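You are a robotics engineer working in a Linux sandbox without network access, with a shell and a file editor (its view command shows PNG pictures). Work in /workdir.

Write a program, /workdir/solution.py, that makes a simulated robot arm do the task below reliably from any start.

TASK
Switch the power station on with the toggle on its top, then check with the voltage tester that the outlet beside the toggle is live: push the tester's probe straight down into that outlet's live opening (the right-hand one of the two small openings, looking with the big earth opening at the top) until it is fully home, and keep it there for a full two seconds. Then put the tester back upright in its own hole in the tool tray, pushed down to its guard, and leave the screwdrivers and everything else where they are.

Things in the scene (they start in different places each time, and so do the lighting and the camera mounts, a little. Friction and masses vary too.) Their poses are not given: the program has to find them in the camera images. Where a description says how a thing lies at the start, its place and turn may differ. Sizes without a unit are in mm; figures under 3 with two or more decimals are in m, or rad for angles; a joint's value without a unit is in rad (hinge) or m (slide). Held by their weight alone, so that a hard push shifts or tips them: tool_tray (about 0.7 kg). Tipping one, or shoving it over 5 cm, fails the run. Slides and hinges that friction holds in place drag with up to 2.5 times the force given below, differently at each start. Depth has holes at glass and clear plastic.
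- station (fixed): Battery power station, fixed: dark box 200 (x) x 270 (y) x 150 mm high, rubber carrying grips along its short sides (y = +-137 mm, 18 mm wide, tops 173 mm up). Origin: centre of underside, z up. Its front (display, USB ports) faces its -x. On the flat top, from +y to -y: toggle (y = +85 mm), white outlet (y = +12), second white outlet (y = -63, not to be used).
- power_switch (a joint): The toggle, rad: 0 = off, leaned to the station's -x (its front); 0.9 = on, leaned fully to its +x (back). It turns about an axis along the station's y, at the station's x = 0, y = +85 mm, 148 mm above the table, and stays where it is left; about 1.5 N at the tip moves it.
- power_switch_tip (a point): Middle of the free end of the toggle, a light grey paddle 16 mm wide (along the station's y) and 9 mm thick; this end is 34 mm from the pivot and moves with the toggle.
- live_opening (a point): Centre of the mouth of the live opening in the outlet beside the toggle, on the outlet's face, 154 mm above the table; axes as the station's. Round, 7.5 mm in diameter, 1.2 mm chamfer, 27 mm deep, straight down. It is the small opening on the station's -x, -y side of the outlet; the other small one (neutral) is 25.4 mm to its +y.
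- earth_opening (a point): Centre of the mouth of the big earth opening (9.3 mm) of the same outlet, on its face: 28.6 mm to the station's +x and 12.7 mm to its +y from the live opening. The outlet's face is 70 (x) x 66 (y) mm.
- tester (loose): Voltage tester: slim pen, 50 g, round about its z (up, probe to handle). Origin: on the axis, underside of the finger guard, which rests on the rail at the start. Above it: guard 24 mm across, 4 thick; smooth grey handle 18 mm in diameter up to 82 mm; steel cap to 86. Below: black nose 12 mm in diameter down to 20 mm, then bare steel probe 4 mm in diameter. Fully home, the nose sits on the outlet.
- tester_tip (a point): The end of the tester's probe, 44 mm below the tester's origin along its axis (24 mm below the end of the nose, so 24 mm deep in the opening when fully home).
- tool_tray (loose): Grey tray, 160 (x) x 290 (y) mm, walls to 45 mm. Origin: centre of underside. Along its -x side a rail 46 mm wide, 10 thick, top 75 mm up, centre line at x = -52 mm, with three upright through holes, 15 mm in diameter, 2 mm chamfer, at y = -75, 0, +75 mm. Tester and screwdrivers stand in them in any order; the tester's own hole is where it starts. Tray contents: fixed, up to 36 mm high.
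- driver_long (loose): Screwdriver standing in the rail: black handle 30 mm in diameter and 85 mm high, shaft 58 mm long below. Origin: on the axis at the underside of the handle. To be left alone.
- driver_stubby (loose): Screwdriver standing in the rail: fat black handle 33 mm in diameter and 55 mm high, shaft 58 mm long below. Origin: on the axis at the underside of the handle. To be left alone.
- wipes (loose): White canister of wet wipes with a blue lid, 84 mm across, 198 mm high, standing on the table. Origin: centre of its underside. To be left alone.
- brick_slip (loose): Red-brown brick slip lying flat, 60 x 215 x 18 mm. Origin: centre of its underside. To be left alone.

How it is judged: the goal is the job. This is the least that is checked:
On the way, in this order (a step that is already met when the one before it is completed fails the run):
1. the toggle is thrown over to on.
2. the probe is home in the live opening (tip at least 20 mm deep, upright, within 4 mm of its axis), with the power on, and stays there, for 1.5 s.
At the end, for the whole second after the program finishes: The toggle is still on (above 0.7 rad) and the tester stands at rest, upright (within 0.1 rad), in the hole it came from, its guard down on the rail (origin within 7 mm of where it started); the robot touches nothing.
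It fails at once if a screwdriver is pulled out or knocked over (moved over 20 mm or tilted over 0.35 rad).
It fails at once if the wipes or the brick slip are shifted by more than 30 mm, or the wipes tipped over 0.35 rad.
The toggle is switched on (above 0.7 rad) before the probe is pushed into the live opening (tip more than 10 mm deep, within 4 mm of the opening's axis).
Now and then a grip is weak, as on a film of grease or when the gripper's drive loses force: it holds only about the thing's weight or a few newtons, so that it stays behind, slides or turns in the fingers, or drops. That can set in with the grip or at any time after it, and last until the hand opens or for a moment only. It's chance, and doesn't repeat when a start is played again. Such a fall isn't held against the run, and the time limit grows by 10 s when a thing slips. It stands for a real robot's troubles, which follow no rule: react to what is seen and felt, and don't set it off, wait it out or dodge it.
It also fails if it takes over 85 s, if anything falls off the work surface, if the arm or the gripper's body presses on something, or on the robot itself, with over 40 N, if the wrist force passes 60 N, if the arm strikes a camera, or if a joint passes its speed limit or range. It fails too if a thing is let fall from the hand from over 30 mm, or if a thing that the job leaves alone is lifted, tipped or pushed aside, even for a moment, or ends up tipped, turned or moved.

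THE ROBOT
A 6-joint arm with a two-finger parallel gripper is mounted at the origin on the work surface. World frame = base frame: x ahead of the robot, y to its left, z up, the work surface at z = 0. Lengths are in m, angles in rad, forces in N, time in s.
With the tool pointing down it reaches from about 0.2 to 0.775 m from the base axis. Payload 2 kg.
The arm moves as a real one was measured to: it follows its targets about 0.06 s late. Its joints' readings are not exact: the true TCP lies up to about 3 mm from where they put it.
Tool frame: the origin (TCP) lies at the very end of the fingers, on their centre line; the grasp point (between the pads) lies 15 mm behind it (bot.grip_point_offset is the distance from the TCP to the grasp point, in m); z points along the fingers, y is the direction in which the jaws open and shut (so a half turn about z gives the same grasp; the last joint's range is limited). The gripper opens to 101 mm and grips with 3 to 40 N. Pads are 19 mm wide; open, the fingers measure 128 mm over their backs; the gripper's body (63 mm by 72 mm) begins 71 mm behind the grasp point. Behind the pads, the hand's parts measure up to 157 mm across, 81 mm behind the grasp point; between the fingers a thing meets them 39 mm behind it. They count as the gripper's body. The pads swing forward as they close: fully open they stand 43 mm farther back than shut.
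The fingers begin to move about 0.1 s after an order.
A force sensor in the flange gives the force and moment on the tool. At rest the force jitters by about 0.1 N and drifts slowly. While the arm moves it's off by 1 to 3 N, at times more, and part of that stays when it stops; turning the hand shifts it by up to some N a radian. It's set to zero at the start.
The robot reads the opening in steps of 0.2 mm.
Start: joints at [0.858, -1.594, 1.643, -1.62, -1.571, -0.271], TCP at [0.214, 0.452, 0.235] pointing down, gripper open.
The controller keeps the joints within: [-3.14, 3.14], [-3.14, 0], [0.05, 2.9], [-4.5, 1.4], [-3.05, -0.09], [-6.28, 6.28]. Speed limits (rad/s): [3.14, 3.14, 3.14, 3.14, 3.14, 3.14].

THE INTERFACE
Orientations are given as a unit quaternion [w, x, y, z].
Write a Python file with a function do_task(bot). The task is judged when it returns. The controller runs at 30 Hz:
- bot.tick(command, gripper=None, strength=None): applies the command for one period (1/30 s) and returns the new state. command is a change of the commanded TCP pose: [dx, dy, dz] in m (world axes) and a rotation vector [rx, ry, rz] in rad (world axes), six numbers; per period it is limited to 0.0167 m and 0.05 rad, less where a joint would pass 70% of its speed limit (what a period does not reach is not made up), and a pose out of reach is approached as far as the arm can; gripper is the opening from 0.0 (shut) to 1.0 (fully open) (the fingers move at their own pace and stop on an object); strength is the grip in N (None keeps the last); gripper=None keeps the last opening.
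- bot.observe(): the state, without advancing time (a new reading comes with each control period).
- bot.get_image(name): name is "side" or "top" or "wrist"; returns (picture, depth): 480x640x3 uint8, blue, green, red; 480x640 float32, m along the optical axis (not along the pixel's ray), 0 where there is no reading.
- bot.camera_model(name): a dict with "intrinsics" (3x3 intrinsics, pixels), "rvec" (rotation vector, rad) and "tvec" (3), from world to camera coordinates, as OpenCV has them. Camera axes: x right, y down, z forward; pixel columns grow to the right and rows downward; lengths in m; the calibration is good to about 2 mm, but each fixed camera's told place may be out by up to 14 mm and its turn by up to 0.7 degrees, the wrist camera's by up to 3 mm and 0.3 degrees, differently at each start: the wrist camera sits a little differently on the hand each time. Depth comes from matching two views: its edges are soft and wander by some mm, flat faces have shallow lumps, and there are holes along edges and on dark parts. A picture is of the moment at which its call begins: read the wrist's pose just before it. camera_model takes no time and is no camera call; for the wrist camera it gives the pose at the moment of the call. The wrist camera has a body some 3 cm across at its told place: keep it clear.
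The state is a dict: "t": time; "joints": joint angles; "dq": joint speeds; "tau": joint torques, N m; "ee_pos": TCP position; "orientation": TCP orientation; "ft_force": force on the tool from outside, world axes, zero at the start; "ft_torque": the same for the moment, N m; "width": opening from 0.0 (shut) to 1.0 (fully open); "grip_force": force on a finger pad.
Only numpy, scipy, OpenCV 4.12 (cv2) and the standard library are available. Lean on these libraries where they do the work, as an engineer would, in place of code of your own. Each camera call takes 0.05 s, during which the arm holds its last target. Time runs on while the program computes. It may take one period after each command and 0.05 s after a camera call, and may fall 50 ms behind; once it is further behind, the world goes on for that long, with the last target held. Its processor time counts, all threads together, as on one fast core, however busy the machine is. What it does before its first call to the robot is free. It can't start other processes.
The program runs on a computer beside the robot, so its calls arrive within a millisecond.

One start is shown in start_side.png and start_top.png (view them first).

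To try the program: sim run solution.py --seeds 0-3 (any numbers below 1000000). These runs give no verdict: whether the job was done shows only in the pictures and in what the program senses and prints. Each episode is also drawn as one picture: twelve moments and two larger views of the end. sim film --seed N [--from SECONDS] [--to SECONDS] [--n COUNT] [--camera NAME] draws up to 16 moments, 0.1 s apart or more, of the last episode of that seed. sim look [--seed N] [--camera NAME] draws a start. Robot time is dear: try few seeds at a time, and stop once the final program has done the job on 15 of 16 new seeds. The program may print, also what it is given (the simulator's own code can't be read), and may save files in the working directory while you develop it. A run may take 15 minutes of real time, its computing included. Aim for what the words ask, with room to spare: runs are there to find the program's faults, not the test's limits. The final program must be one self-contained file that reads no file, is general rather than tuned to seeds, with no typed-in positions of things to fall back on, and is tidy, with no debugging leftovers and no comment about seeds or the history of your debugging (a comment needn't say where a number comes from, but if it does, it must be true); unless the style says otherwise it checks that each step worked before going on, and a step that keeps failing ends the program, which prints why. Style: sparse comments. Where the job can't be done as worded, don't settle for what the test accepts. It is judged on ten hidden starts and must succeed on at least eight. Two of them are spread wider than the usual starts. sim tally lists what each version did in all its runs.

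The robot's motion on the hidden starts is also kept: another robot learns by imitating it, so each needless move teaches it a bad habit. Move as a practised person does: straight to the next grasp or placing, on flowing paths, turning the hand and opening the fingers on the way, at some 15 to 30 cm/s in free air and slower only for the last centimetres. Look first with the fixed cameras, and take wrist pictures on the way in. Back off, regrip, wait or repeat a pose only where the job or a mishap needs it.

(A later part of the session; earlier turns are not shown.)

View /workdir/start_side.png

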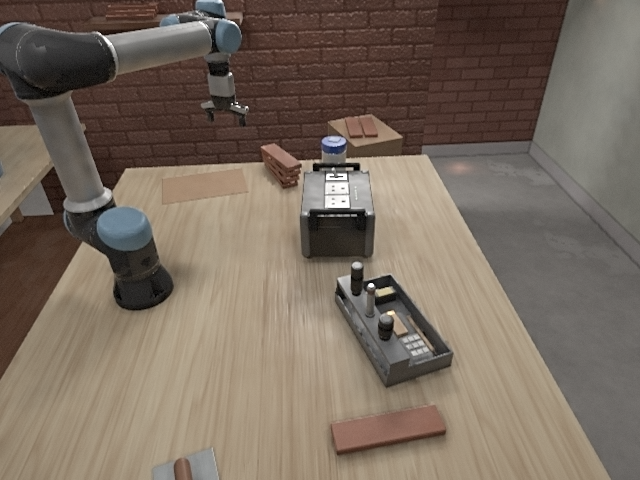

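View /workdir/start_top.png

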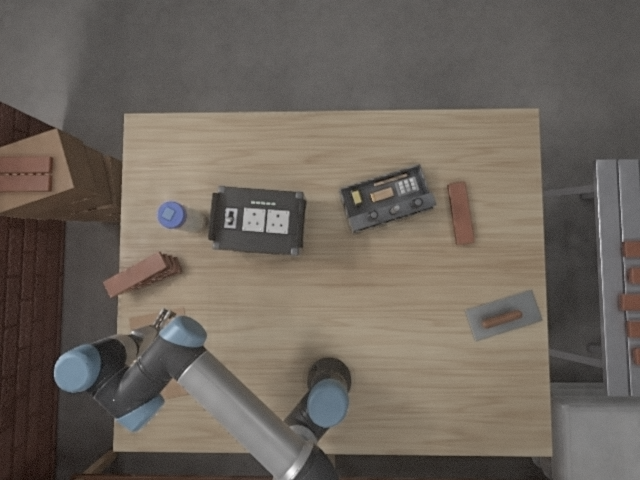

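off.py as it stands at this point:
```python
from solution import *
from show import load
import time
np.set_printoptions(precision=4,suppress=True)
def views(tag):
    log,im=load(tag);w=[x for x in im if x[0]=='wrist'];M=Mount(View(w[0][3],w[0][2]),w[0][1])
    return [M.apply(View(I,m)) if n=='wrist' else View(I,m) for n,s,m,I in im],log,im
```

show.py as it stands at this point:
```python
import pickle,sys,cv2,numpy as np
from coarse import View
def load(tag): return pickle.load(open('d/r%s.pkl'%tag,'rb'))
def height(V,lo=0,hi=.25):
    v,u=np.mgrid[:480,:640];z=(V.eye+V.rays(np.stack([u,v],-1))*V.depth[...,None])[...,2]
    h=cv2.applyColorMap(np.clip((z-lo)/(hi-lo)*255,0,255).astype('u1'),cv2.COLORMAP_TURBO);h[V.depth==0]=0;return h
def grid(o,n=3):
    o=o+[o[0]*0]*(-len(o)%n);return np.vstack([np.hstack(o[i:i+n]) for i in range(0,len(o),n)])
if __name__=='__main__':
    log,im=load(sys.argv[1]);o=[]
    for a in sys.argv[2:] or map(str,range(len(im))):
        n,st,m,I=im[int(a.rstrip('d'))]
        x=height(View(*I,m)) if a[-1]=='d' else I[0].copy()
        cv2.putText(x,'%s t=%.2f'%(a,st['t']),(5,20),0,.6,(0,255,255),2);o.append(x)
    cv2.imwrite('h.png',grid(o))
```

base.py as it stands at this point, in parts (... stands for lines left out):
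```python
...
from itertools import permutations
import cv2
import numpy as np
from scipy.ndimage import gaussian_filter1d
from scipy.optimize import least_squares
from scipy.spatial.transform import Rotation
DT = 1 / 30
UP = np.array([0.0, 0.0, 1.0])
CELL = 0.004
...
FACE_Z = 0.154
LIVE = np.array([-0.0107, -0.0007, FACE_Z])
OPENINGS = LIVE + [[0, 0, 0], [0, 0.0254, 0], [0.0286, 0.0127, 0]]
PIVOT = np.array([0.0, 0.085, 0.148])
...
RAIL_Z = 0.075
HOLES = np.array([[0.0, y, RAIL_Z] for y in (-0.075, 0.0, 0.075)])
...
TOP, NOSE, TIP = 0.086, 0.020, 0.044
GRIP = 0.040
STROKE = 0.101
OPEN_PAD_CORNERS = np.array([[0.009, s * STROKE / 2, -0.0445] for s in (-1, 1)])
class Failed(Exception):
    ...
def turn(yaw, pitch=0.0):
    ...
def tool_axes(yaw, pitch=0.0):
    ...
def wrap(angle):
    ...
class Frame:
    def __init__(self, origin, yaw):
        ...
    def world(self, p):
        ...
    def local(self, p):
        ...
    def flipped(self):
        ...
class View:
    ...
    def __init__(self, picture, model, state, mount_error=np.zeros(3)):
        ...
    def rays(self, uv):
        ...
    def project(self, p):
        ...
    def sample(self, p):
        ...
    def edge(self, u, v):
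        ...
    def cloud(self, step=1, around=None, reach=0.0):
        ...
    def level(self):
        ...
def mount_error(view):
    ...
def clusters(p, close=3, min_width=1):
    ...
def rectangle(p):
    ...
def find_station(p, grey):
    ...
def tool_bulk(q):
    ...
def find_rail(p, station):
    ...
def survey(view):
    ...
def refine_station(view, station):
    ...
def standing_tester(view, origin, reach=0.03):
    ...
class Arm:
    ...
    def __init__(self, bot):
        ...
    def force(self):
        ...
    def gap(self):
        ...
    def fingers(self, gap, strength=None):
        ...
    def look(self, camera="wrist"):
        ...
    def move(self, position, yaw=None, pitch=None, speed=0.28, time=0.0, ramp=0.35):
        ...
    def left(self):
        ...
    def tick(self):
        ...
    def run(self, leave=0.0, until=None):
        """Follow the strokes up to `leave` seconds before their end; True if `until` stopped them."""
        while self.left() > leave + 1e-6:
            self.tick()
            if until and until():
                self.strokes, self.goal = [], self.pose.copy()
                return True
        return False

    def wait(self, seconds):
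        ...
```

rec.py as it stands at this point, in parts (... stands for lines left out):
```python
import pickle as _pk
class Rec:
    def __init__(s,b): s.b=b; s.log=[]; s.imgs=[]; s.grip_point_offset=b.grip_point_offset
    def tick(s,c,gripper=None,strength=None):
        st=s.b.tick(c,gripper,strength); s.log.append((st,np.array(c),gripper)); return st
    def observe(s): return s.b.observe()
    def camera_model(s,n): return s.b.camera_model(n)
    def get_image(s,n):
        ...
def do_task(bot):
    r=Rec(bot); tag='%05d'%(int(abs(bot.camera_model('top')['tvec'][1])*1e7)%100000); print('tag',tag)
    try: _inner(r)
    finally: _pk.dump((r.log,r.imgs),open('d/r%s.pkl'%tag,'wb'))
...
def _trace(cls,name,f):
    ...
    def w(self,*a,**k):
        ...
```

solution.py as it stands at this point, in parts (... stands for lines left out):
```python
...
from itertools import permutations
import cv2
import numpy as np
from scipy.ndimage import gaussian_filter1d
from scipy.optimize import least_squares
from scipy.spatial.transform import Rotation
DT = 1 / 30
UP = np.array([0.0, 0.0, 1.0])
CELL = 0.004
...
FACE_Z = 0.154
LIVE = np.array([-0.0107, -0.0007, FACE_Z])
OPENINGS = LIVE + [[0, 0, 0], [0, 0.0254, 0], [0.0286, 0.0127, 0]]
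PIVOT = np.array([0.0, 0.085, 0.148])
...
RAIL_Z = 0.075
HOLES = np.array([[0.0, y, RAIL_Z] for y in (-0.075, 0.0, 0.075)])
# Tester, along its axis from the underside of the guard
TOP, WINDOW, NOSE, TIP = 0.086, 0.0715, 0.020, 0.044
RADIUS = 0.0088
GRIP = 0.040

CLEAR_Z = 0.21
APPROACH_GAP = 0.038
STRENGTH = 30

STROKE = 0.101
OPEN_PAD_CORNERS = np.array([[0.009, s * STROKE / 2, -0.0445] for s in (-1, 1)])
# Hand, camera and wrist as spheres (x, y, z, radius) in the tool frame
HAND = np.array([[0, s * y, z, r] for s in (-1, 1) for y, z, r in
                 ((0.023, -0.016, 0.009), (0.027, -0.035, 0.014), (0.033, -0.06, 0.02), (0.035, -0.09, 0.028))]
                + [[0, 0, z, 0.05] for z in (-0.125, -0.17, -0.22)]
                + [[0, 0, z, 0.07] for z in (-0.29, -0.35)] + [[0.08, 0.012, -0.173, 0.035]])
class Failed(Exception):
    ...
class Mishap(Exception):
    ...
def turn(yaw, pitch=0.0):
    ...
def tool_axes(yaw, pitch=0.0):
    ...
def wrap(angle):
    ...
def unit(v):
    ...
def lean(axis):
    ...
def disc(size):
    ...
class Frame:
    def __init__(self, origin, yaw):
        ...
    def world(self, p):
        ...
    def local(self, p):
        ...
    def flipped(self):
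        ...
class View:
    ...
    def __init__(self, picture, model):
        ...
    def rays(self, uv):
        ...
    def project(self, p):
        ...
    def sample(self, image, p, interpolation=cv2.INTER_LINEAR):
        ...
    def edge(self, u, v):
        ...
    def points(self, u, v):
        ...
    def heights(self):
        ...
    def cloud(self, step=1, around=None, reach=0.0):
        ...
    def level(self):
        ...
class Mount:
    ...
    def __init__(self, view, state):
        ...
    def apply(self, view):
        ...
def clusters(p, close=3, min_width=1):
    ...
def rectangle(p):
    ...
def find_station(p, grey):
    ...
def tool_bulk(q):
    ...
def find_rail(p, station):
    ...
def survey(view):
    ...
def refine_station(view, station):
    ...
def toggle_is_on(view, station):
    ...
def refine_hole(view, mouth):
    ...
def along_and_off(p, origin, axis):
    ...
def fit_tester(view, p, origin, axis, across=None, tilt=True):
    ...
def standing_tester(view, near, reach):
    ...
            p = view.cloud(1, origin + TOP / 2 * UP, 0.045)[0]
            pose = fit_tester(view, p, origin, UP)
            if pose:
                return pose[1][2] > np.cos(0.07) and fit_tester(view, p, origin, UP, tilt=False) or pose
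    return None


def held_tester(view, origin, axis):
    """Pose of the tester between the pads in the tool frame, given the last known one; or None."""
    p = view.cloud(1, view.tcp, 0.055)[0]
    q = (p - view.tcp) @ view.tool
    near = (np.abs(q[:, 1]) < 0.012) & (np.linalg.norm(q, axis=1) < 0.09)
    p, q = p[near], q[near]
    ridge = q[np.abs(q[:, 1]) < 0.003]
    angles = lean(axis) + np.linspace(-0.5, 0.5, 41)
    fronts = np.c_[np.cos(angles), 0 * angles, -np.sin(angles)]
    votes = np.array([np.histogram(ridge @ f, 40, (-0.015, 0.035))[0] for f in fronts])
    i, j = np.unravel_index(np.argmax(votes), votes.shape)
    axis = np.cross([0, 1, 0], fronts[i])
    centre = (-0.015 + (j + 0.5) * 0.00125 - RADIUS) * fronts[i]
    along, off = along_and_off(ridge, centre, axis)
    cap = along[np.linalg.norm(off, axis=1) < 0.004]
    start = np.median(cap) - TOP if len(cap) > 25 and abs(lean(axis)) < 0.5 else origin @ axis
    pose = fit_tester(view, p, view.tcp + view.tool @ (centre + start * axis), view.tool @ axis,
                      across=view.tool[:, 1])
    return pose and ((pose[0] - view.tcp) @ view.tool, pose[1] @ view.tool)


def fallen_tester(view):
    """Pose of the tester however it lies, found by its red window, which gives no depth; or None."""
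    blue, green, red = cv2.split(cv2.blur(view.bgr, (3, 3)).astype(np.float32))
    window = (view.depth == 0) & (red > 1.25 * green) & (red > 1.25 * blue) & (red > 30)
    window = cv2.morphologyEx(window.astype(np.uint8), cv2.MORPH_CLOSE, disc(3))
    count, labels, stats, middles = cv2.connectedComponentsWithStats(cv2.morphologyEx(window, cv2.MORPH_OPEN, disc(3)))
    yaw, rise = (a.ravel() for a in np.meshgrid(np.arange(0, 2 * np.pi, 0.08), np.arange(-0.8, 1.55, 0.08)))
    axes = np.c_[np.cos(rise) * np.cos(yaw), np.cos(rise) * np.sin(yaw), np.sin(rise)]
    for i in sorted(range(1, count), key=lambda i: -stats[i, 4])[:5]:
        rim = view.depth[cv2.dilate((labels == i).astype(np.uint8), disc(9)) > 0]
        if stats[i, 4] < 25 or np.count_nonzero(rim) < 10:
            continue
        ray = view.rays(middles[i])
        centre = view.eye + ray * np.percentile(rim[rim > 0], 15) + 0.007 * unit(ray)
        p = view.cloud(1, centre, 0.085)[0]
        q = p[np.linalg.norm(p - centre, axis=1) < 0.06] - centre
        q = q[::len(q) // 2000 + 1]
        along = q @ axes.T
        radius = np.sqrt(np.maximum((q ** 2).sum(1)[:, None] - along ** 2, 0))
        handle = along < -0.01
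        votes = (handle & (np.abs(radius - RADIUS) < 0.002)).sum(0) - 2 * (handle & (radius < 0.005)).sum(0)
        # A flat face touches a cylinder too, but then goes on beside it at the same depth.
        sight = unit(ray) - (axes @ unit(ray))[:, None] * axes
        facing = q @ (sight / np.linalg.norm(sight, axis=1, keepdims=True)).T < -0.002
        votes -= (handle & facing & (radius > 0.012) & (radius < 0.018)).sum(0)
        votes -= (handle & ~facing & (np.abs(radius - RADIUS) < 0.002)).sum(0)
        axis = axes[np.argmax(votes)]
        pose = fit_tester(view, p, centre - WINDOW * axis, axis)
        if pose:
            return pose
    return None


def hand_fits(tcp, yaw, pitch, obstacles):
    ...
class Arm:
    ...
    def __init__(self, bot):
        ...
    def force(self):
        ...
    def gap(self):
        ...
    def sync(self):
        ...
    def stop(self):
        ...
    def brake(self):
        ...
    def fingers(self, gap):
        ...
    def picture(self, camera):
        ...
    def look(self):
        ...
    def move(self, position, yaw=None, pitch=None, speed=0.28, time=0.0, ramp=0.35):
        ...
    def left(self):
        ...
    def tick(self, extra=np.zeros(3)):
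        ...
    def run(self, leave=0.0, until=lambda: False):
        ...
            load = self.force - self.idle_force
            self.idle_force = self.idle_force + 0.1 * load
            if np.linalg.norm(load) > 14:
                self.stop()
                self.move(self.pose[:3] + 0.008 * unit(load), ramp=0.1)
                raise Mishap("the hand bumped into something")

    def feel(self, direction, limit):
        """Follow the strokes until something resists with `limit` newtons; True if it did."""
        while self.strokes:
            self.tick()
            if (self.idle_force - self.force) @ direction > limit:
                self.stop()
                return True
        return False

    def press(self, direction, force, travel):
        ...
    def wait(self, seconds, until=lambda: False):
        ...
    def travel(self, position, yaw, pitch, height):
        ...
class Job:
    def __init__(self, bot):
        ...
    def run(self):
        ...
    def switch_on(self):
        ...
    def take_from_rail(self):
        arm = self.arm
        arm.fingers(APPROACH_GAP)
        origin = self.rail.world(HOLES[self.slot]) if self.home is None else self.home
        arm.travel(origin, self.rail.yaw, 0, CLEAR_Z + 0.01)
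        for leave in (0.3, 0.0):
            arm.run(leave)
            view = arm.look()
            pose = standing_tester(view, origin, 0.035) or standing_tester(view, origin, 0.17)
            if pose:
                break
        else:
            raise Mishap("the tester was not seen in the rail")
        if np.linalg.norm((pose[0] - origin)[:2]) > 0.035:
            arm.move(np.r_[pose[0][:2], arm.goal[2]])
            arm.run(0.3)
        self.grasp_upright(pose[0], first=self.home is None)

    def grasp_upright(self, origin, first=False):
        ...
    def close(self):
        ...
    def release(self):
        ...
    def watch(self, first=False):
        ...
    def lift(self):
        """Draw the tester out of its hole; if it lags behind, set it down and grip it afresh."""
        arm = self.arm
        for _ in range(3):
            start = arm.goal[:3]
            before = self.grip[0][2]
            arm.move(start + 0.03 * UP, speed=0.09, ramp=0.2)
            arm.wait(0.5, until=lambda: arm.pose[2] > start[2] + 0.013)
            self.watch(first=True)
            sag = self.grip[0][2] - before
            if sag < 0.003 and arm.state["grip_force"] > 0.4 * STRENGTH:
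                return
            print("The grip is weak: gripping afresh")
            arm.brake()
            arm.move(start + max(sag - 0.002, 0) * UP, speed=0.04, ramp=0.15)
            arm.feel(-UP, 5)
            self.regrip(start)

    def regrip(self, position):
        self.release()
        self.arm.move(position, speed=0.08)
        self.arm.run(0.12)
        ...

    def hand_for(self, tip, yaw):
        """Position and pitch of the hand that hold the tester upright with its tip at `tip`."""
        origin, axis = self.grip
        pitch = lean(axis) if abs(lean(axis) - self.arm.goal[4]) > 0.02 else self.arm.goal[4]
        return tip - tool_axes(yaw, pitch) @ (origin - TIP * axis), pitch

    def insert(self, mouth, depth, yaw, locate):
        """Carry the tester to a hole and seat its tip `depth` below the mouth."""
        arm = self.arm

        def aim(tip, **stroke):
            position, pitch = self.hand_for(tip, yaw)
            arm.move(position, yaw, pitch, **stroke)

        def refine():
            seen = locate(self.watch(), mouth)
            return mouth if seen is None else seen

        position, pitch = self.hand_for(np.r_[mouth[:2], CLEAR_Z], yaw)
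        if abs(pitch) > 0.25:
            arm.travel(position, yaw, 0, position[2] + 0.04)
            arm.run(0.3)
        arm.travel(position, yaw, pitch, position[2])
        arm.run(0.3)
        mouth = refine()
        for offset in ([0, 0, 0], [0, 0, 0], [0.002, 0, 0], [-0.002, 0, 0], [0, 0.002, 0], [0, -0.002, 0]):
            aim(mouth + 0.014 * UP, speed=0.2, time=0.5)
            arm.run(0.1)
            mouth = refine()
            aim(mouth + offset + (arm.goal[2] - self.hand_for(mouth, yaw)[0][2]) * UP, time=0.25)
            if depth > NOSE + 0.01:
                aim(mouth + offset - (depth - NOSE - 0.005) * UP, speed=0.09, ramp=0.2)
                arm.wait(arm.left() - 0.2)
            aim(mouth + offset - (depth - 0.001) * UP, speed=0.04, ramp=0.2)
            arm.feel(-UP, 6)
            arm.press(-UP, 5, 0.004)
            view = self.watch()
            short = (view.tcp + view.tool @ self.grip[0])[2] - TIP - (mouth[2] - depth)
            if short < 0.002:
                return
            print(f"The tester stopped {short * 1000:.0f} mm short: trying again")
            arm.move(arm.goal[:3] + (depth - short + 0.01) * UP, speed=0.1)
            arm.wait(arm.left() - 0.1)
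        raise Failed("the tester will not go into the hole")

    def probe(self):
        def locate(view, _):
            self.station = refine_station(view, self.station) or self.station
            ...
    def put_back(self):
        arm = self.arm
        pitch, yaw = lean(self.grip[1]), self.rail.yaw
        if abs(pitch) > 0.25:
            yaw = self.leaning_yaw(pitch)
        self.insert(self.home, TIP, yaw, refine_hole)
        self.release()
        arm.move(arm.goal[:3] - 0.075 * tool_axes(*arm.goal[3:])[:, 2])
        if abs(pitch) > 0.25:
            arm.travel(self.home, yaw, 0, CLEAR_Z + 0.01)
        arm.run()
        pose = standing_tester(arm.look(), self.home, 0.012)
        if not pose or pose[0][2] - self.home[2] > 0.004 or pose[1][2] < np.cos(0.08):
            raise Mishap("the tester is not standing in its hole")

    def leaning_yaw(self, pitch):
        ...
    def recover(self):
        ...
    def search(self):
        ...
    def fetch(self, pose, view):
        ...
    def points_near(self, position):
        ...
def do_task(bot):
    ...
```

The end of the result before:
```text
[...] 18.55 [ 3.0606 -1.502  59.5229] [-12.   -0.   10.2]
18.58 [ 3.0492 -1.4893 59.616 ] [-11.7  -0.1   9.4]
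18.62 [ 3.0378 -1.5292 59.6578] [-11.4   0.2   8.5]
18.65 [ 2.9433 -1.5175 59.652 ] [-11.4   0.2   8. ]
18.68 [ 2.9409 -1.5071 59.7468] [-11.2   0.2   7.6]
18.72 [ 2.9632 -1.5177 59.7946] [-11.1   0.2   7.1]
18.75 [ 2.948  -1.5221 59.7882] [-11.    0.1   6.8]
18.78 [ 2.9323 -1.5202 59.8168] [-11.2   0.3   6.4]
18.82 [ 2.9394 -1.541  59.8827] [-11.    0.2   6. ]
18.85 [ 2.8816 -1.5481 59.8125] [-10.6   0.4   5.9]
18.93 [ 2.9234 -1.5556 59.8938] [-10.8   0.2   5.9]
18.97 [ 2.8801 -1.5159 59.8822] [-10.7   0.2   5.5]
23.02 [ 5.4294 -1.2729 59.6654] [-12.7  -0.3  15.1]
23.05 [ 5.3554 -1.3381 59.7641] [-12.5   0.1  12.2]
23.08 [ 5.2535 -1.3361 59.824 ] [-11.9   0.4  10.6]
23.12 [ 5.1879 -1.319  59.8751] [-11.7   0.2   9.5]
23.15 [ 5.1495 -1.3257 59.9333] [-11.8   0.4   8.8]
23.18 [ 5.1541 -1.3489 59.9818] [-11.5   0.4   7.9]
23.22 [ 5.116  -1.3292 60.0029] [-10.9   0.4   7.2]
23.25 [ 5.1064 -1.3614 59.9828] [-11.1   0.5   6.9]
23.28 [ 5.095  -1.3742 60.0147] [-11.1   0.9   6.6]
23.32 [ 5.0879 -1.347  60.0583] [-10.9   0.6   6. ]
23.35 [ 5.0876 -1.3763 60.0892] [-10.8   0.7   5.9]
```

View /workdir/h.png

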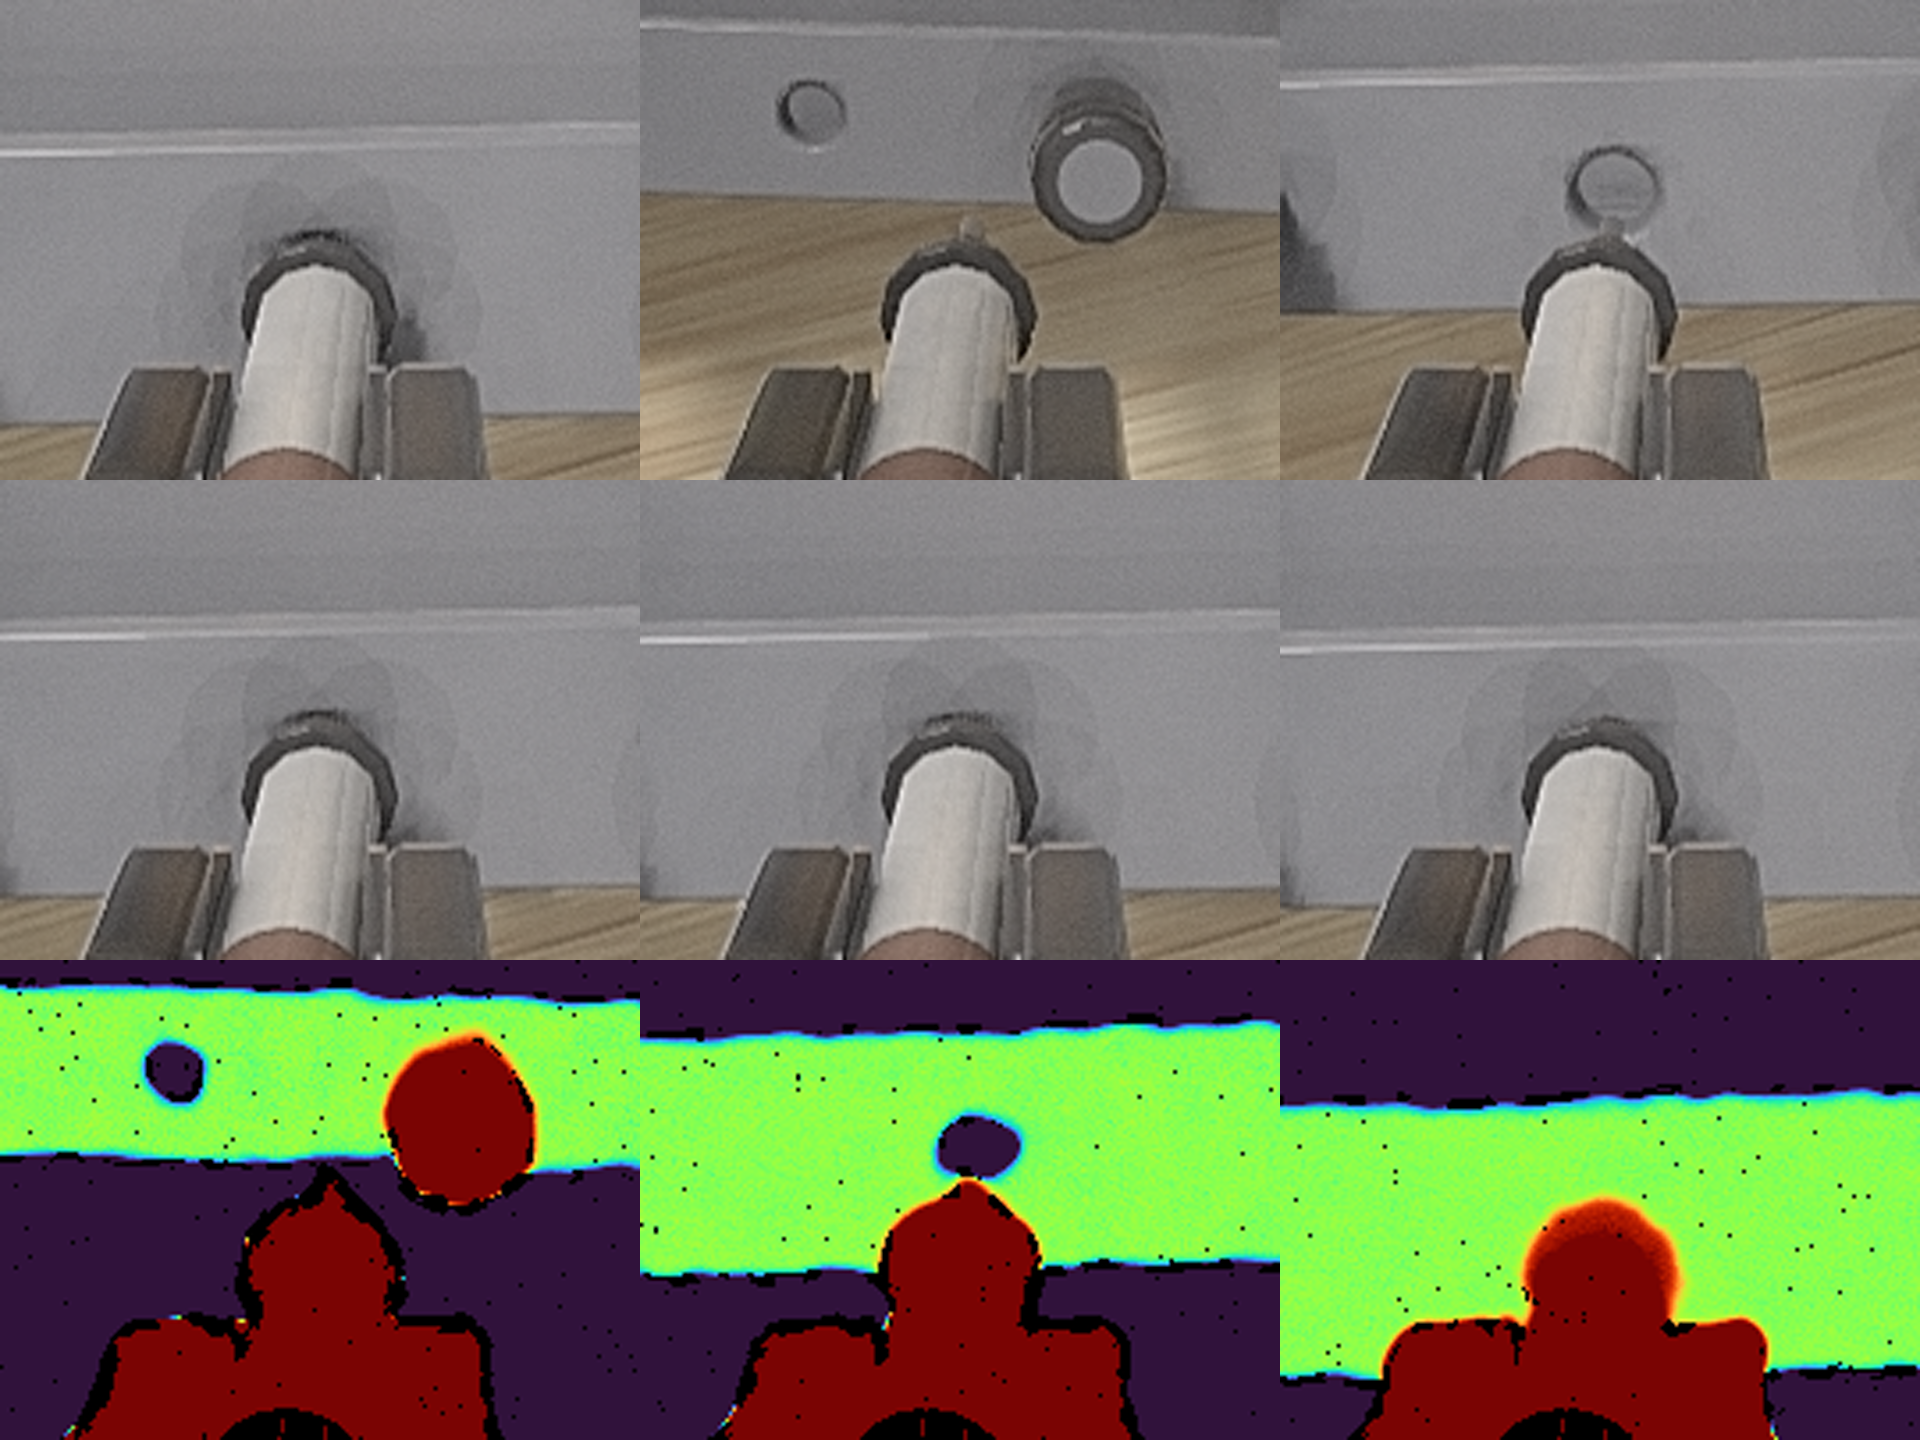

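```bash
cd /workdir; python3 - <<'E'
s=open('solution.py').read()
a=s.index("def held_tester");b=s.index("def fallen_tester")
s=s[:a]+'''def held_tester(view, origin, axis):
    """Pose of the tester between the pads in the tool frame, given the last known one; or None."""
    p = view.cloud(1, view.tcp, 0.055)[0]
    q = (p - view.tcp) @ view.tool
    near = (np.abs(q[:, 1]) < 0.012) & (np.linalg.norm(q, axis=1) < 0.09)
    p, ridge = p[near], q[near & (np.abs(q[:, 1]) < 0.003)]
    angles = lean(axis) + np.linspace(-0.5, 0.5, 41)
    fronts = np.c_[np.cos(angles), 0 * angles, -np.sin(angles)]
    votes = np.array([np.histogram(ridge @ f, 40, (-0.015, 0.035))[0] for f in fronts])
    i, j = np.unravel_index(np.argmax(votes), votes.shape)
    guess = np.cross([0, 1, 0], fronts[i])
    centre = (-0.015 + (j + 0.5) * 0.00125 - RADIUS) * fronts[i]
    along, off = along_and_off(ridge, centre, guess)
    cap = along[np.linalg.norm(off, axis=1) < 0.004]
    start = np.median(cap) - TOP if len(cap) > 25 and abs(lean(guess)) < 0.5 else origin @ guess
    jaws = view.tool[:, 1]
    pose = fit_tester(view, p, view.tcp + view.tool @ (centre + start * guess), view.tool @ guess, jaws)
    if pose and np.linalg.norm(pose[1] - view.tool @ axis) < 0.025:
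        pose = fit_tester(view, p, pose[0], view.tool @ axis, jaws, tilt=False)
    return pose and ((pose[0] - view.tcp) @ view.tool, pose[1] @ view.tool)


'''+s[b:]
s=s.replace("for leave in (0.3, 0.0):","for leave in (0.3, 0.15, 0.0):")
a=s.index("    def insert");b=s.index("    def probe")
s=s[:a]+'''    def insert(self, mouth, depth, yaw, locate):
        """Carry the tester to a hole and seat its tip `depth` below the mouth."""
        arm = self.arm

        def aim(tip, **stroke):
            position, pitch = self.hand_for(tip, yaw)
            arm.move(position, yaw, pitch, **stroke)

        position, pitch = self.hand_for(np.r_[mouth[:2], CLEAR_Z], yaw)
        if abs(pitch) > 0.25:
            arm.travel(position, yaw, 0, position[2] + 0.04)
            arm.run(0.3)
        arm.travel(position, yaw, pitch, position[2])
        arm.run(0.3)
        mouth = locate(self.watch(), 0)
        aim(mouth + 0.012 * UP, speed=0.2, time=0.6)
        for attempt, offset in enumerate(RETRY_OFFSETS):
            arm.run(until=lambda: arm.goal[2] < arm.pose[2] < arm.goal[2] + 0.014)
            mouth = locate(self.watch(), attempt) + offset
            aim(mouth + 0.012 * UP, time=0.25)
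            arm.run(0.2)
            if depth > TIP - NOSE:
                aim(mouth - (TIP - NOSE - 0.008) * UP, speed=0.08, ramp=0.2)
                arm.feel(-UP, 6, leave=0.2)
            aim(mouth - (depth - 0.001) * UP, speed=0.04, ramp=0.2)
            arm.feel(-UP, 6)
            arm.press(-UP, 5, 0.004)
            view = self.watch()
            short = (view.tcp + view.tool @ self.grip[0])[2] - TIP - (mouth[2] - depth)
            if short < 0.002:
                return
            print(f"The tester stopped {short * 1000:.0f} mm short: trying again")
            arm.move(arm.goal[:3] + (depth - short + 0.03) * UP, speed=0.12)
            arm.wait(arm.left())
        raise Failed("the tester will not go into the hole")

'''+s[b:]
s=s.replace('''    def feel(self, direction, limit):''','''    def feel(self, direction, limit, leave=0.0):''').replace('''        while self.strokes:
            self.tick()
            if (self.idle''','''        while self.left() > leave + 1e-6:
            self.tick()
            if (self.idle''')
s=s.replace("STRENGTH = 30\n","STRENGTH = 30\nRETRY_OFFSETS = 0.002 * np.array([[0, 0, 0], [0, 0, 0], [-1, 0, 0], [1, 0, 0], [0, 1, 0], [0, -1, 0]])\n")
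s=s.replace('''        self.insert(self.home, TIP, yaw, refine_hole)
''','''
        def locate(view, attempt):
            seen = refine_hole(view, self.home) if attempt or abs(pitch) > 0.25 else None
            return self.home if seen is None else seen

        self.insert(self.home, TIP, yaw, locate)
''')
s=s.replace('''                aim(mouth - (TIP - NOSE - 0.008) * UP, speed=0.08, ramp=0.2)
                arm.feel(-UP, 6, leave=0.2)
            aim(mouth - (depth - 0.001) * UP, speed=0.04, ramp=0.2)
            arm.feel(-UP, 6)
''','''                aim(mouth - (TIP - NOSE - 0.008) * UP, speed=0.08, ramp=0.2)
            if depth <= TIP - NOSE or not arm.feel(-UP, 6, leave=0.2):
                aim(mouth - (depth - 0.001) * UP, speed=0.04, ramp=0.2)
                arm.feel(-UP, 6)
''')
open('solution.py','w').write(s)
E
cat > tips.py <<'E'
from off import *
from show import grid
import sys
o=[]
for t in sys.argv[1:]:
    V,log,im=views(t);_,st,r,k=survey(V[1]);st=refine_station(V[2],st) or refine_station(V[3],st)
    c=[v for v in V[5:] if v.tool is not None and np.linalg.norm(v.tcp-st.world(LIVE)-[0,0,.105])<.016]
    if not c: continue
    v=c[0];g=held_tester(v,np.array([0,0,.04]),-UP);f=refine_station(v,st)
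    tip=v.tcp+v.tool@(g[0]-(TIP-.001)*g[1]);x,y=(v.project(tip)-[32,30]).astype(int)
    I=cv2.resize(v.bgr[y:y+48,x:x+64],None,fx=7,fy=7,interpolation=cv2.INTER_CUBIC)
    a=np.linspace(0,6.3,30);C=np.c_[np.cos(a),np.sin(a),0*a]
    for P,col in ((tip+.002*C,(0,0,255)),((f or st).world(LIVE)+.00495*C,(0,200,0) if f else (255,0,0))):
        cv2.polylines(I,[((v.project(P)-[x,y]+.5)*7).astype(np.int32)],0,col)
    cv2.putText(I,t,(5,20),0,.6,(0,0,255));o.append(I)
cv2.imwrite('h.png',grid(o,4))
E
python3 tips.py 17352 82510 62575 55697
```

View /workdir/h.png

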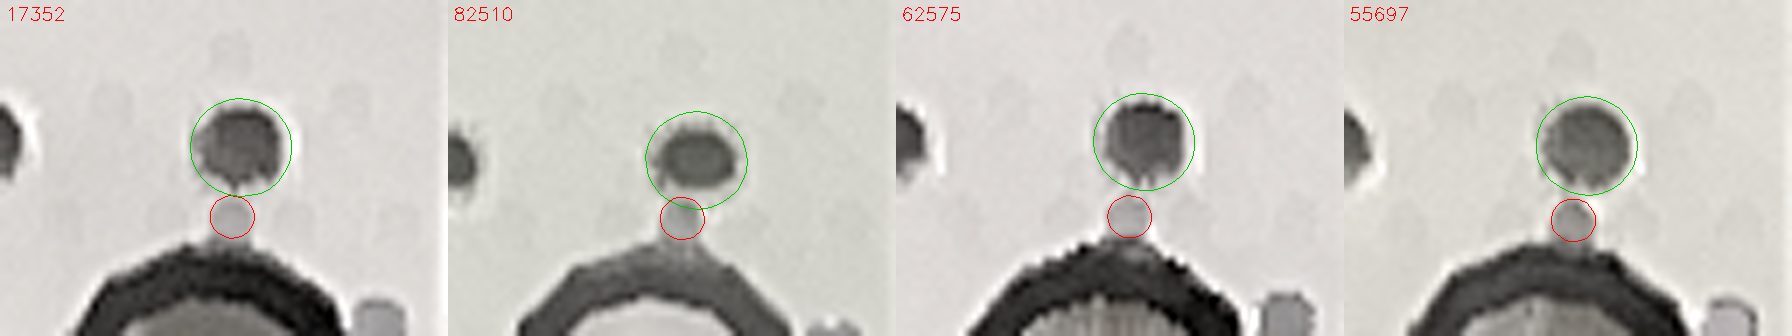

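```bash
cd /workdir; sed -i 's/arm.goal\[2\] < arm.pose\[2\] < arm.goal/arm.pose[2] < arm.goal/' solution.py; cat solution.py rec.py > dev.py; sim run dev.py --seeds 1 | grep -v drawn; sim run dev.py --seeds 4-11 | grep -v drawn
```

```text
seed 1: ran (21.38 s)
  peaks (forces smoothed over 0.04 s; joint_speed as a share of its limit): {'wrist_N': 11.72, 'joint_speed': 0.29}
  printed:
    tag 82510
       4.25 switch_on [0.7 1.4 0.4]
       7.67 watch [-0.3  0.  40.1] lean -0.000 gf 26 z 128.5
       10.25 watch [-0.2  0.  40.1] lean -0.000 gf 26 z 294.1
       10.67 watch [-0.1  0.  40. ] lean -0.000 gf 26 z 261.6
       12.08 watch [-0.4  0.  40. ] lean -0.000 gf 27 z 212.3
       12.08 insert [-0.5 -0.   6.1]
       14.60 watch [-0.2  0.  40. ] lean -0.000 gf 26 z 227.3
       16.68 watch [-0.3  0.  40.1] lean -0.000 gf 26 z 294.0
       17.50 watch [-0.2 -0.  40.1] lean -0.000 gf 26 z 182.7
       19.22 watch [-0.2 -0.  40. ] lean -0.000 gf 27 z 113.2
       19.22 insert [-1.5 -1.5  5.5]
       20.03 put_back DONE
1 run
seed 4: ran (19.12 s)
  peaks (forces smoothed over 0.04 s; joint_speed as a share of its limit): {'wrist_N': 11.09, 'joint_speed': 0.22}
  printed:
    tag 53839
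       3.65 switch_on [-0.8 -0.7 -2.3]
       6.83 watch [ 0.2 -0.  40.9] lean -0.000 gf 26 z 130.3
       8.62 watch [ 0.1 -0.  40.9] lean -0.000 gf 26 z 294.9
       9.03 watch [ 0.1 -0.  40.9] lean -0.000 gf 26 z 264.0
       10.65 watch [ 0. -0. 41.] lean -0.000 gf 26 z 213.9
       10.65 insert [-1.3 -0.5  5.1]
       13.17 watch [ 0.2 -0.  41. ] lean -0.000 gf 26 z 228.9
       14.45 watch [ 0.  -0.  40.9] lean 0.000 gf 26 z 295.0
       15.23 watch [ 0.  0. 41.] lean 0.000 gf 26 z 185.8
       16.95 watch [ 0.2 -0.  40.9] lean 0.000 gf 27 z 115.0
       16.95 insert [-1.7  0.9  6.6]
       17.77 put_back DONE
seed 5: ran (20.3 s)
  peaks (forces smoothed over 0.04 s; joint_speed as a share of its limit): {'wrist_N': 11.9, 'joint_speed': 0.24}
  printed:
    tag 46737
       4.22 switch_on [-2.5 -1.4 -1.5]
       7.45 watch [-0.1  0.  39.7] lean 0.000 gf 26 z 127.9
       9.63 watch [ 0.  -0.  39.7] lean -0.000 gf 26 z 293.7
       10.05 watch [ 0.1  0.  39.8] lean -0.000 gf 26 z 260.5
       11.40 watch [ 0.   0.  39.7] lean -0.000 gf 27 z 211.4
       11.40 insert [-0.4  1.1  5.1]
       13.92 watch [ 0.   0.  39.8] lean -0.000 gf 26 z 226.4
       15.63 watch [-0.1 -0.  39.9] lean -0.000 gf 26 z 293.8
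       16.45 watch [-0.  -0.  39.8] lean -0.000 gf 26 z 181.9
       18.13 watch [ 0.1 -0.  39.7] lean -0.000 gf 27 z 112.7
       18.13 insert [-1.5 -0.3  5. ]
       18.95 put_back DONE
seed 6: ran (18.7 s, 0.05 s of it while the program computed)
  peaks (forces smoothed over 0.04 s; joint_speed as a share of its limit): {'wrist_N': 12.01, 'joint_speed': 0.23}
  printed:
    tag 62518
       3.25 switch_on [-0.8 -1.6  2.3]
       6.53 watch [ 0.3 -0.  40.3] lean 0.000 gf 26 z 128.0
       8.38 watch [ 0.1 -0.  40.1] lean 0.000 gf 26 z 294.3
       8.80 watch [ 0.3 -0.  40.1] lean 0.000 gf 26 z 261.3
       10.18 watch [ 0.1 -0.  40.1] lean 0.000 gf 26 z 211.9
       10.18 insert [-0.5  0.4  5. ]
       12.70 watch [ 0.2 -0.  40.1] lean 0.000 gf 26 z 226.9
       14.05 watch [ 0.  0. 40.] lean 0.000 gf 26 z 294.1
       14.87 watch [ 0.2 -0.  40.2] lean -0.000 gf 26 z 182.2
       16.48 watch [ 0.1 -0.  40. ] lean 0.000 gf 26 z 112.7
       16.48 insert [-1.3  0.7  5.8]
       17.30 put_back DONE
seed 7: ran (19.05 s)
  peaks (forces smoothed over 0.04 s; joint_speed as a share of its limit): {'wrist_N': 12.97, 'joint_speed': 0.23}
  printed:
    tag 37359
       4.28 switch_on [-0.4  0.1  0.8]
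       6.90 watch [-0.1  0.  40. ] lean 0.000 gf 26 z 128.3
       8.72 watch [-0.2  0.  40. ] lean 0.000 gf 26 z 294.0
       9.13 watch [-0.2 -0.  40. ] lean 0.000 gf 26 z 261.3
       10.55 watch [ 0.  -0.  39.9] lean 0.000 gf 27 z 212.1
       10.55 insert [-0.7  0.5  5.7]
       13.07 watch [-0.2  0.  40.2] lean 0.000 gf 26 z 227.1
       14.38 watch [-0.1 -0.  40. ] lean 0.000 gf 26 z 294.2
       15.20 watch [-0.2  0.  40. ] lean 0.000 gf 26 z 182.5
       16.88 watch [-0. -0. 40.] lean 0.000 gf 27 z 113.1
       16.88 insert [-1.2 -0.1  5.2]
       17.70 put_back DONE
seed 8: ran (19.18 s)
  peaks (forces smoothed over 0.04 s; joint_speed as a share of its limit): {'wrist_N': 11.72, 'joint_speed': 0.22}
  printed:
    tag 18699
       3.12 switch_on [0.2 0.2 0.6]
       6.50 watch [-0.6 -0.  40.2] lean -0.000 gf 26 z 129.4
       8.52 watch [-0.6  0.  40.1] lean -0.000 gf 26 z 294.2
       8.93 watch [-0.4  0.  40.3] lean -0.000 gf 26 z 262.1
       10.45 watch [-0.5 -0.  40.2] lean -0.000 gf 26 z 212.7
       10.45 insert [-1.1 -1.   5.6]
       12.97 watch [-0.7  0.  40.1] lean -0.000 gf 26 z 227.7
       14.48 watch [-0.6  0.  40.2] lean -0.000 gf 26 z 294.1
       15.30 watch [-0.5 -0.  40.1] lean -0.000 gf 26 z 183.6
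       17.02 watch [-0.7  0.  40.2] lean -0.000 gf 27 z 114.2
       17.02 insert [-0.9  0.4  5.5]
       17.83 put_back DONE
seed 9: ran (20.32 s)
  peaks (forces smoothed over 0.04 s; joint_speed as a share of its limit): {'wrist_N': 11.27, 'joint_speed': 0.23}
  printed:
    tag 13434
       4.22 switch_on [-0.5 -1.8  0.5]
       7.23 watch [ 0.6 -0.  40.6] lean -0.000 gf 26 z 130.3
       9.42 watch [ 0.4  0.  40.5] lean 0.000 gf 26 z 294.6
       9.83 watch [ 0.6  0.  40.6] lean 0.000 gf 26 z 263.8
       11.38 watch [ 0.5 -0.  40.5] lean -0.000 gf 26 z 213.8
       11.38 insert [-0.8  0.4  5.2]
       13.90 watch [ 0.6  0.  40.6] lean -0.000 gf 26 z 228.8
       15.58 watch [ 0.6  0.  40.6] lean -0.000 gf 26 z 294.6
       16.37 watch [ 0.4  0.  40.6] lean -0.000 gf 26 z 185.5
       18.15 watch [ 0.4 -0.  40.6] lean -0.000 gf 27 z 115.2
       18.15 insert [-1.5 -0.4  5.8]
       18.97 put_back DONE
seed 10: ran (20.07 s, 0.05 s of it while the program computed)
  peaks (forces smoothed over 0.04 s; joint_speed as a share of its limit): {'wrist_N': 12.35, 'joint_speed': 0.22}
  printed:
    tag 75626
       3.58 switch_on [ 1.5  1.2 -1.2]
       7.13 watch [-0.6  0.  40.3] lean 0.000 gf 26 z 129.0
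       9.25 watch [-0.5  0.  40.3] lean -0.000 gf 26 z 294.3
       9.67 watch [-0.6 -0.  40.5] lean -0.000 gf 26 z 261.8
       11.15 watch [-0.5  0.  40.3] lean -0.000 gf 27 z 212.3
       11.15 insert [-0.8 -0.4  5.3]
       13.67 watch [-0.4 -0.  40.4] lean -0.000 gf 26 z 227.3
       15.28 watch [-0.7 -0.  40.3] lean -0.000 gf 26 z 294.4
       16.10 watch [-0.4  0.  40.4] lean -0.000 gf 26 z 183.3
       17.85 watch [-0.7 -0.  40.2] lean -0.000 gf 27 z 113.7
       17.85 insert [-1.7  1.1  4.9]
       18.67 put_back DONE
seed 11: ran (20.82 s)
  peaks (forces smoothed over 0.04 s; joint_speed as a share of its limit): {'wrist_N': 9.51, 'joint_speed': 0.22}
  printed:
    tag 46663
       3.32 switch_on [ 2.2 -1.6 -0.9]
       7.23 watch [-0.5  0.  40.2] lean 0.000 gf 26 z 128.8
       9.75 watch [-0.5  0.  40.2] lean 0.000 gf 26 z 294.2
       10.17 watch [-0.6  0.  40.3] lean 0.000 gf 26 z 261.5
       11.58 watch [-0.8 -0.  40.2] lean -0.000 gf 27 z 212.3
       11.58 insert [-0.9 -0.5  5.8]
       14.10 watch [-0.5  0.  40.1] lean -0.000 gf 26 z 227.3
       16.12 watch [-0.6  0.  40.1] lean -0.000 gf 26 z 294.1
       16.93 watch [-0.5 -0.  40.3] lean -0.000 gf 26 z 182.9
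       18.65 watch [-0.7 -0.  40.2] lean -0.000 gf 27 z 113.5
       18.65 insert [-0.6  1.1  5.2]
       19.47 put_back DONE
8 run
```

View /workdir/pics/film_18_11.png

```bash
cd /workdir; ls pics; cat > plot.py <<'E'
from off import *
import sys
o=[]
for t in sys.argv[1:]:
    log,im=load(t);T=np.array([s['t'] for s,_,_ in log]);P=np.array([s['ee_pos'] for s,_,_ in log]);F=np.array([s['ft_force'] for s,_,_ in log])
    v=np.linalg.norm(np.diff(P,axis=0),axis=1)/np.diff(T)
    c=np.full((360,1900,3),255,'u1');X=lambda t:t*1900/T[-1]
    for y,col in ((v*1000,(0,0,0)),(P[1:,2]*1000,(255,0,0)),(np.linalg.norm(F-F[0],axis=1)[1:]*8,(0,0,255))):
        cv2.polylines(c,[np.c_[X(T[1:]),350-y].astype(np.int32)],0,col)
    for x in im: cv2.line(c,(int(X(x[1]['t'])),0),(int(X(x[1]['t'])),20),(0,150,0),2)
    for k in range(int(T[-1])+1): cv2.putText(c,str(k),(int(X(k)),358),0,.4,0)
    o.append(c)
cv2.imwrite('h.png',np.vstack(o))
E
python3 plot.py 46663 75626 46737
```

View /workdir/h.png

```text
The path /workdir/pics/film_18_11.png does not exist. Please provide a valid path.
```

```text
film_11_0.png
film_11_1.png
film_11_2.png
film_12_0.png
film_16_0.png
film_16_1.png
film_16_2.png
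film_16_3.png
film_17_1.png
film_25_10.png
film_25_11.png
film_25_4.png
film_25_5.png
film_25_6.png
film_25_7.png
film_25_8.png
film_25_9.png
```

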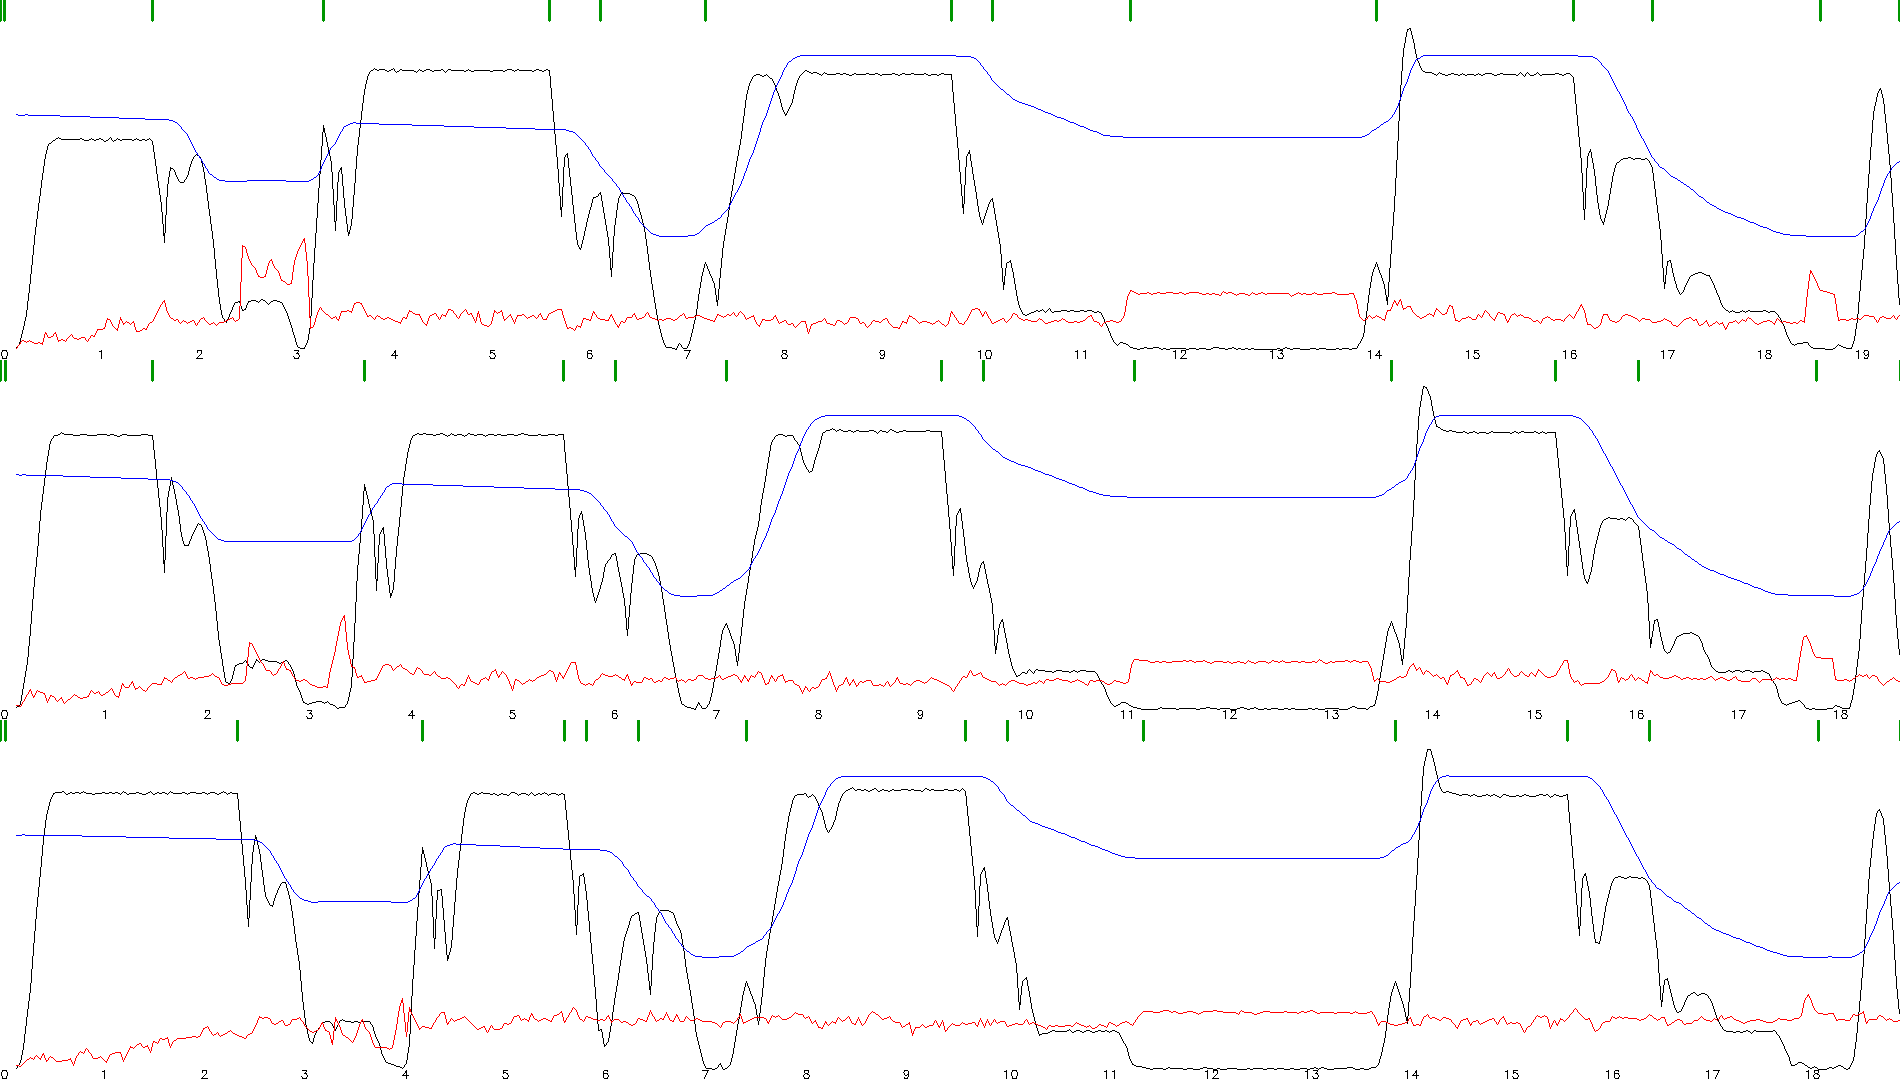

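```bash
cd /workdir; python3 - <<'E'
s=open('solution.py').read()
s=s.replace('''            if sag < 0.003 and arm.state["grip_force"] > 0.4 * STRENGTH:
                return
''','''            if sag < 0.003 and arm.state["grip_force"] > 0.4 * STRENGTH:
                break
''').replace('''            self.regrip(start)
''','''            self.regrip(start)
        else:
            raise Failed("the fingers cannot hold the tester")
        arm.move(np.r_[start[:2], CLEAR_Z + TIP + self.grip[0][2]])
        arm.run(until=lambda: arm.pose[2] > start[2] + 0.03)
''')
open('solution.py','w').write(s)
r=open('rec.py').read()
r=r.replace("        st=s.b.tick(","""        t=s.b.observe()['t']
        for t0,n,g in s.faults:
            if t>=t0:
                k=s.cnt.get(t0,0)
                if n>99 and gripper and k: s.cnt[t0]=k=9999
                if k<n: gripper=g/101; s.cnt[t0]=k+1
        st=s.b.tick(""").replace("print('tag',tag)","r.cnt={};r.faults=eval(open('faults.txt').read()).get(tag,[]);print('tag',tag,r.faults)")
open('rec.py','w').write(r)
E
echo "{'53839':[(8.0,9,24)],'46737':[(14.7,9,24)],'62518':[(6.2,999,18.4),(16.3,2,18.4)],'37359':[(8.5,9,24)]}" > faults.txt
cat solution.py rec.py > dev.py; sim run dev.py --seeds 4-7
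```

```text
seed 4: ran (17.53 s, 0.17 s of it while the program computed)
  peaks (forces smoothed over 0.04 s; joint_speed as a share of its limit): {'wrist_N': 11.09, 'joint_speed': 0.31}
  printed:
    tag 53839 [(8.0, 9, 24)]
       3.65 switch_on [-0.8 -0.7 -2.3]
       6.83 watch [ 0.2 -0.  41. ] lean -0.000 gf 26 z 130.3
    Mishap at 8.6 s: the tester slipped out of the fingers
       16.12 search (array([369.9, 704.9,  65.9]), array([-8.2,  5.7,  0.1]))
    Giving up: the dropped tester lies where the hand cannot take it
seed 5: ran (27.04 s, 0.12 s of it while the program computed)
  peaks (forces smoothed over 0.04 s; joint_speed as a share of its limit): {'wrist_N': 11.95, 'joint_speed': 0.3}
  printed:
    tag 46737 [(14.7, 9, 24)]
       4.22 switch_on [-2.5 -1.4 -1.5]
       7.45 watch [-0.1 -0.  39.7] lean 0.000 gf 26 z 128.0
       9.63 watch [ 0.1  0.  39.8] lean 0.000 gf 26 z 293.7
       10.05 watch [ 0.1  0.  39.9] lean 0.000 gf 26 z 260.5
       11.40 watch [ 0.   0.  39.9] lean 0.000 gf 27 z 211.5
       11.40 insert [-0.4  1.1  5.1]
       13.92 watch [ 0.  -0.  39.8] lean 0.000 gf 26 z 226.5
    Mishap at 15.2 s: the tester slipped out of the fingers
       25.69 search (array([ 583.2, -289.1,  138.2]), array([ -0.3, -10. ,   0.5]))
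    Giving up: the dropped tester lies where the hand cannot take it
seed 6: ran (20.37 s)
  peaks (forces smoothed over 0.04 s; joint_speed as a share of its limit): {'wrist_N': 12.07, 'joint_speed': 0.24}
  printed:
    tag 62518 [(6.2, 999, 18.4), (16.3, 2, 18.4)]
       3.25 switch_on [-0.8 -1.6  2.3]
       6.53 watch [ 0.4  0.  49.8] lean 0.000 gf 0 z 128.1
    The grip is weak: gripping afresh
       8.08 watch [ 0.2 -0.  40.2] lean -0.000 gf 26 z 128.1
       9.93 watch [ 0.3  0.  40.1] lean 0.000 gf 26 z 294.2
       10.35 watch [ 0.2 -0.  40.2] lean 0.000 gf 26 z 261.2
       11.73 watch [ 0.2  0.  40.1] lean 0.000 gf 27 z 211.9
       11.73 insert [-0.3 -0.1  5.4]
       14.25 watch [ 0.3  0.  40.2] lean 0.000 gf 26 z 226.9
       15.73 watch [ 0.2  0.  40.3] lean 0.000 gf 26 z 294.2
       16.55 watch [ 0.2 -0.  56.8] lean 0.000 gf 28 z 182.4
       18.20 watch [ 0.3  0.  56.8] lean 0.000 gf 28 z 129.1
       18.20 insert [-1.4  1.   6.4]
       19.02 put_back DONE
seed 7: ran (24.01 s, 0.34 s of it while the program computed)
  peaks (forces smoothed over 0.04 s; joint_speed as a share of its limit): {'wrist_N': 12.77, 'joint_speed': 0.3}
  printed:
    tag 37359 [(8.5, 9, 24)]
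       4.28 switch_on [-0.4  0.1  0.8]
       6.90 watch [-0.1 -0.  40. ] lean 0.000 gf 26 z 128.4
       8.72 watch [-0.1 -0.  75.4] lean 0.000 gf 0 z 294.0
       8.72 watch [-0.   0.  94.3] lean 0.000 gf 0 z 294.0
    Mishap at 9.2 s: the tester slipped out of the fingers
       22.56 search (array([-196.9, -268.3,   -7.3]), array([-8.7, -5. , -0.1]))
    Giving up: the dropped tester lies where the hand cannot take it
seed 4 drawn, picture: /workdir/pics/film_29_4.png
seed 5 drawn, picture: /workdir/pics/film_29_5.png
seed 6 drawn, picture: /workdir/pics/film_29_6.png
seed 7 drawn, picture: /workdir/pics/film_29_7.png
4 run
```

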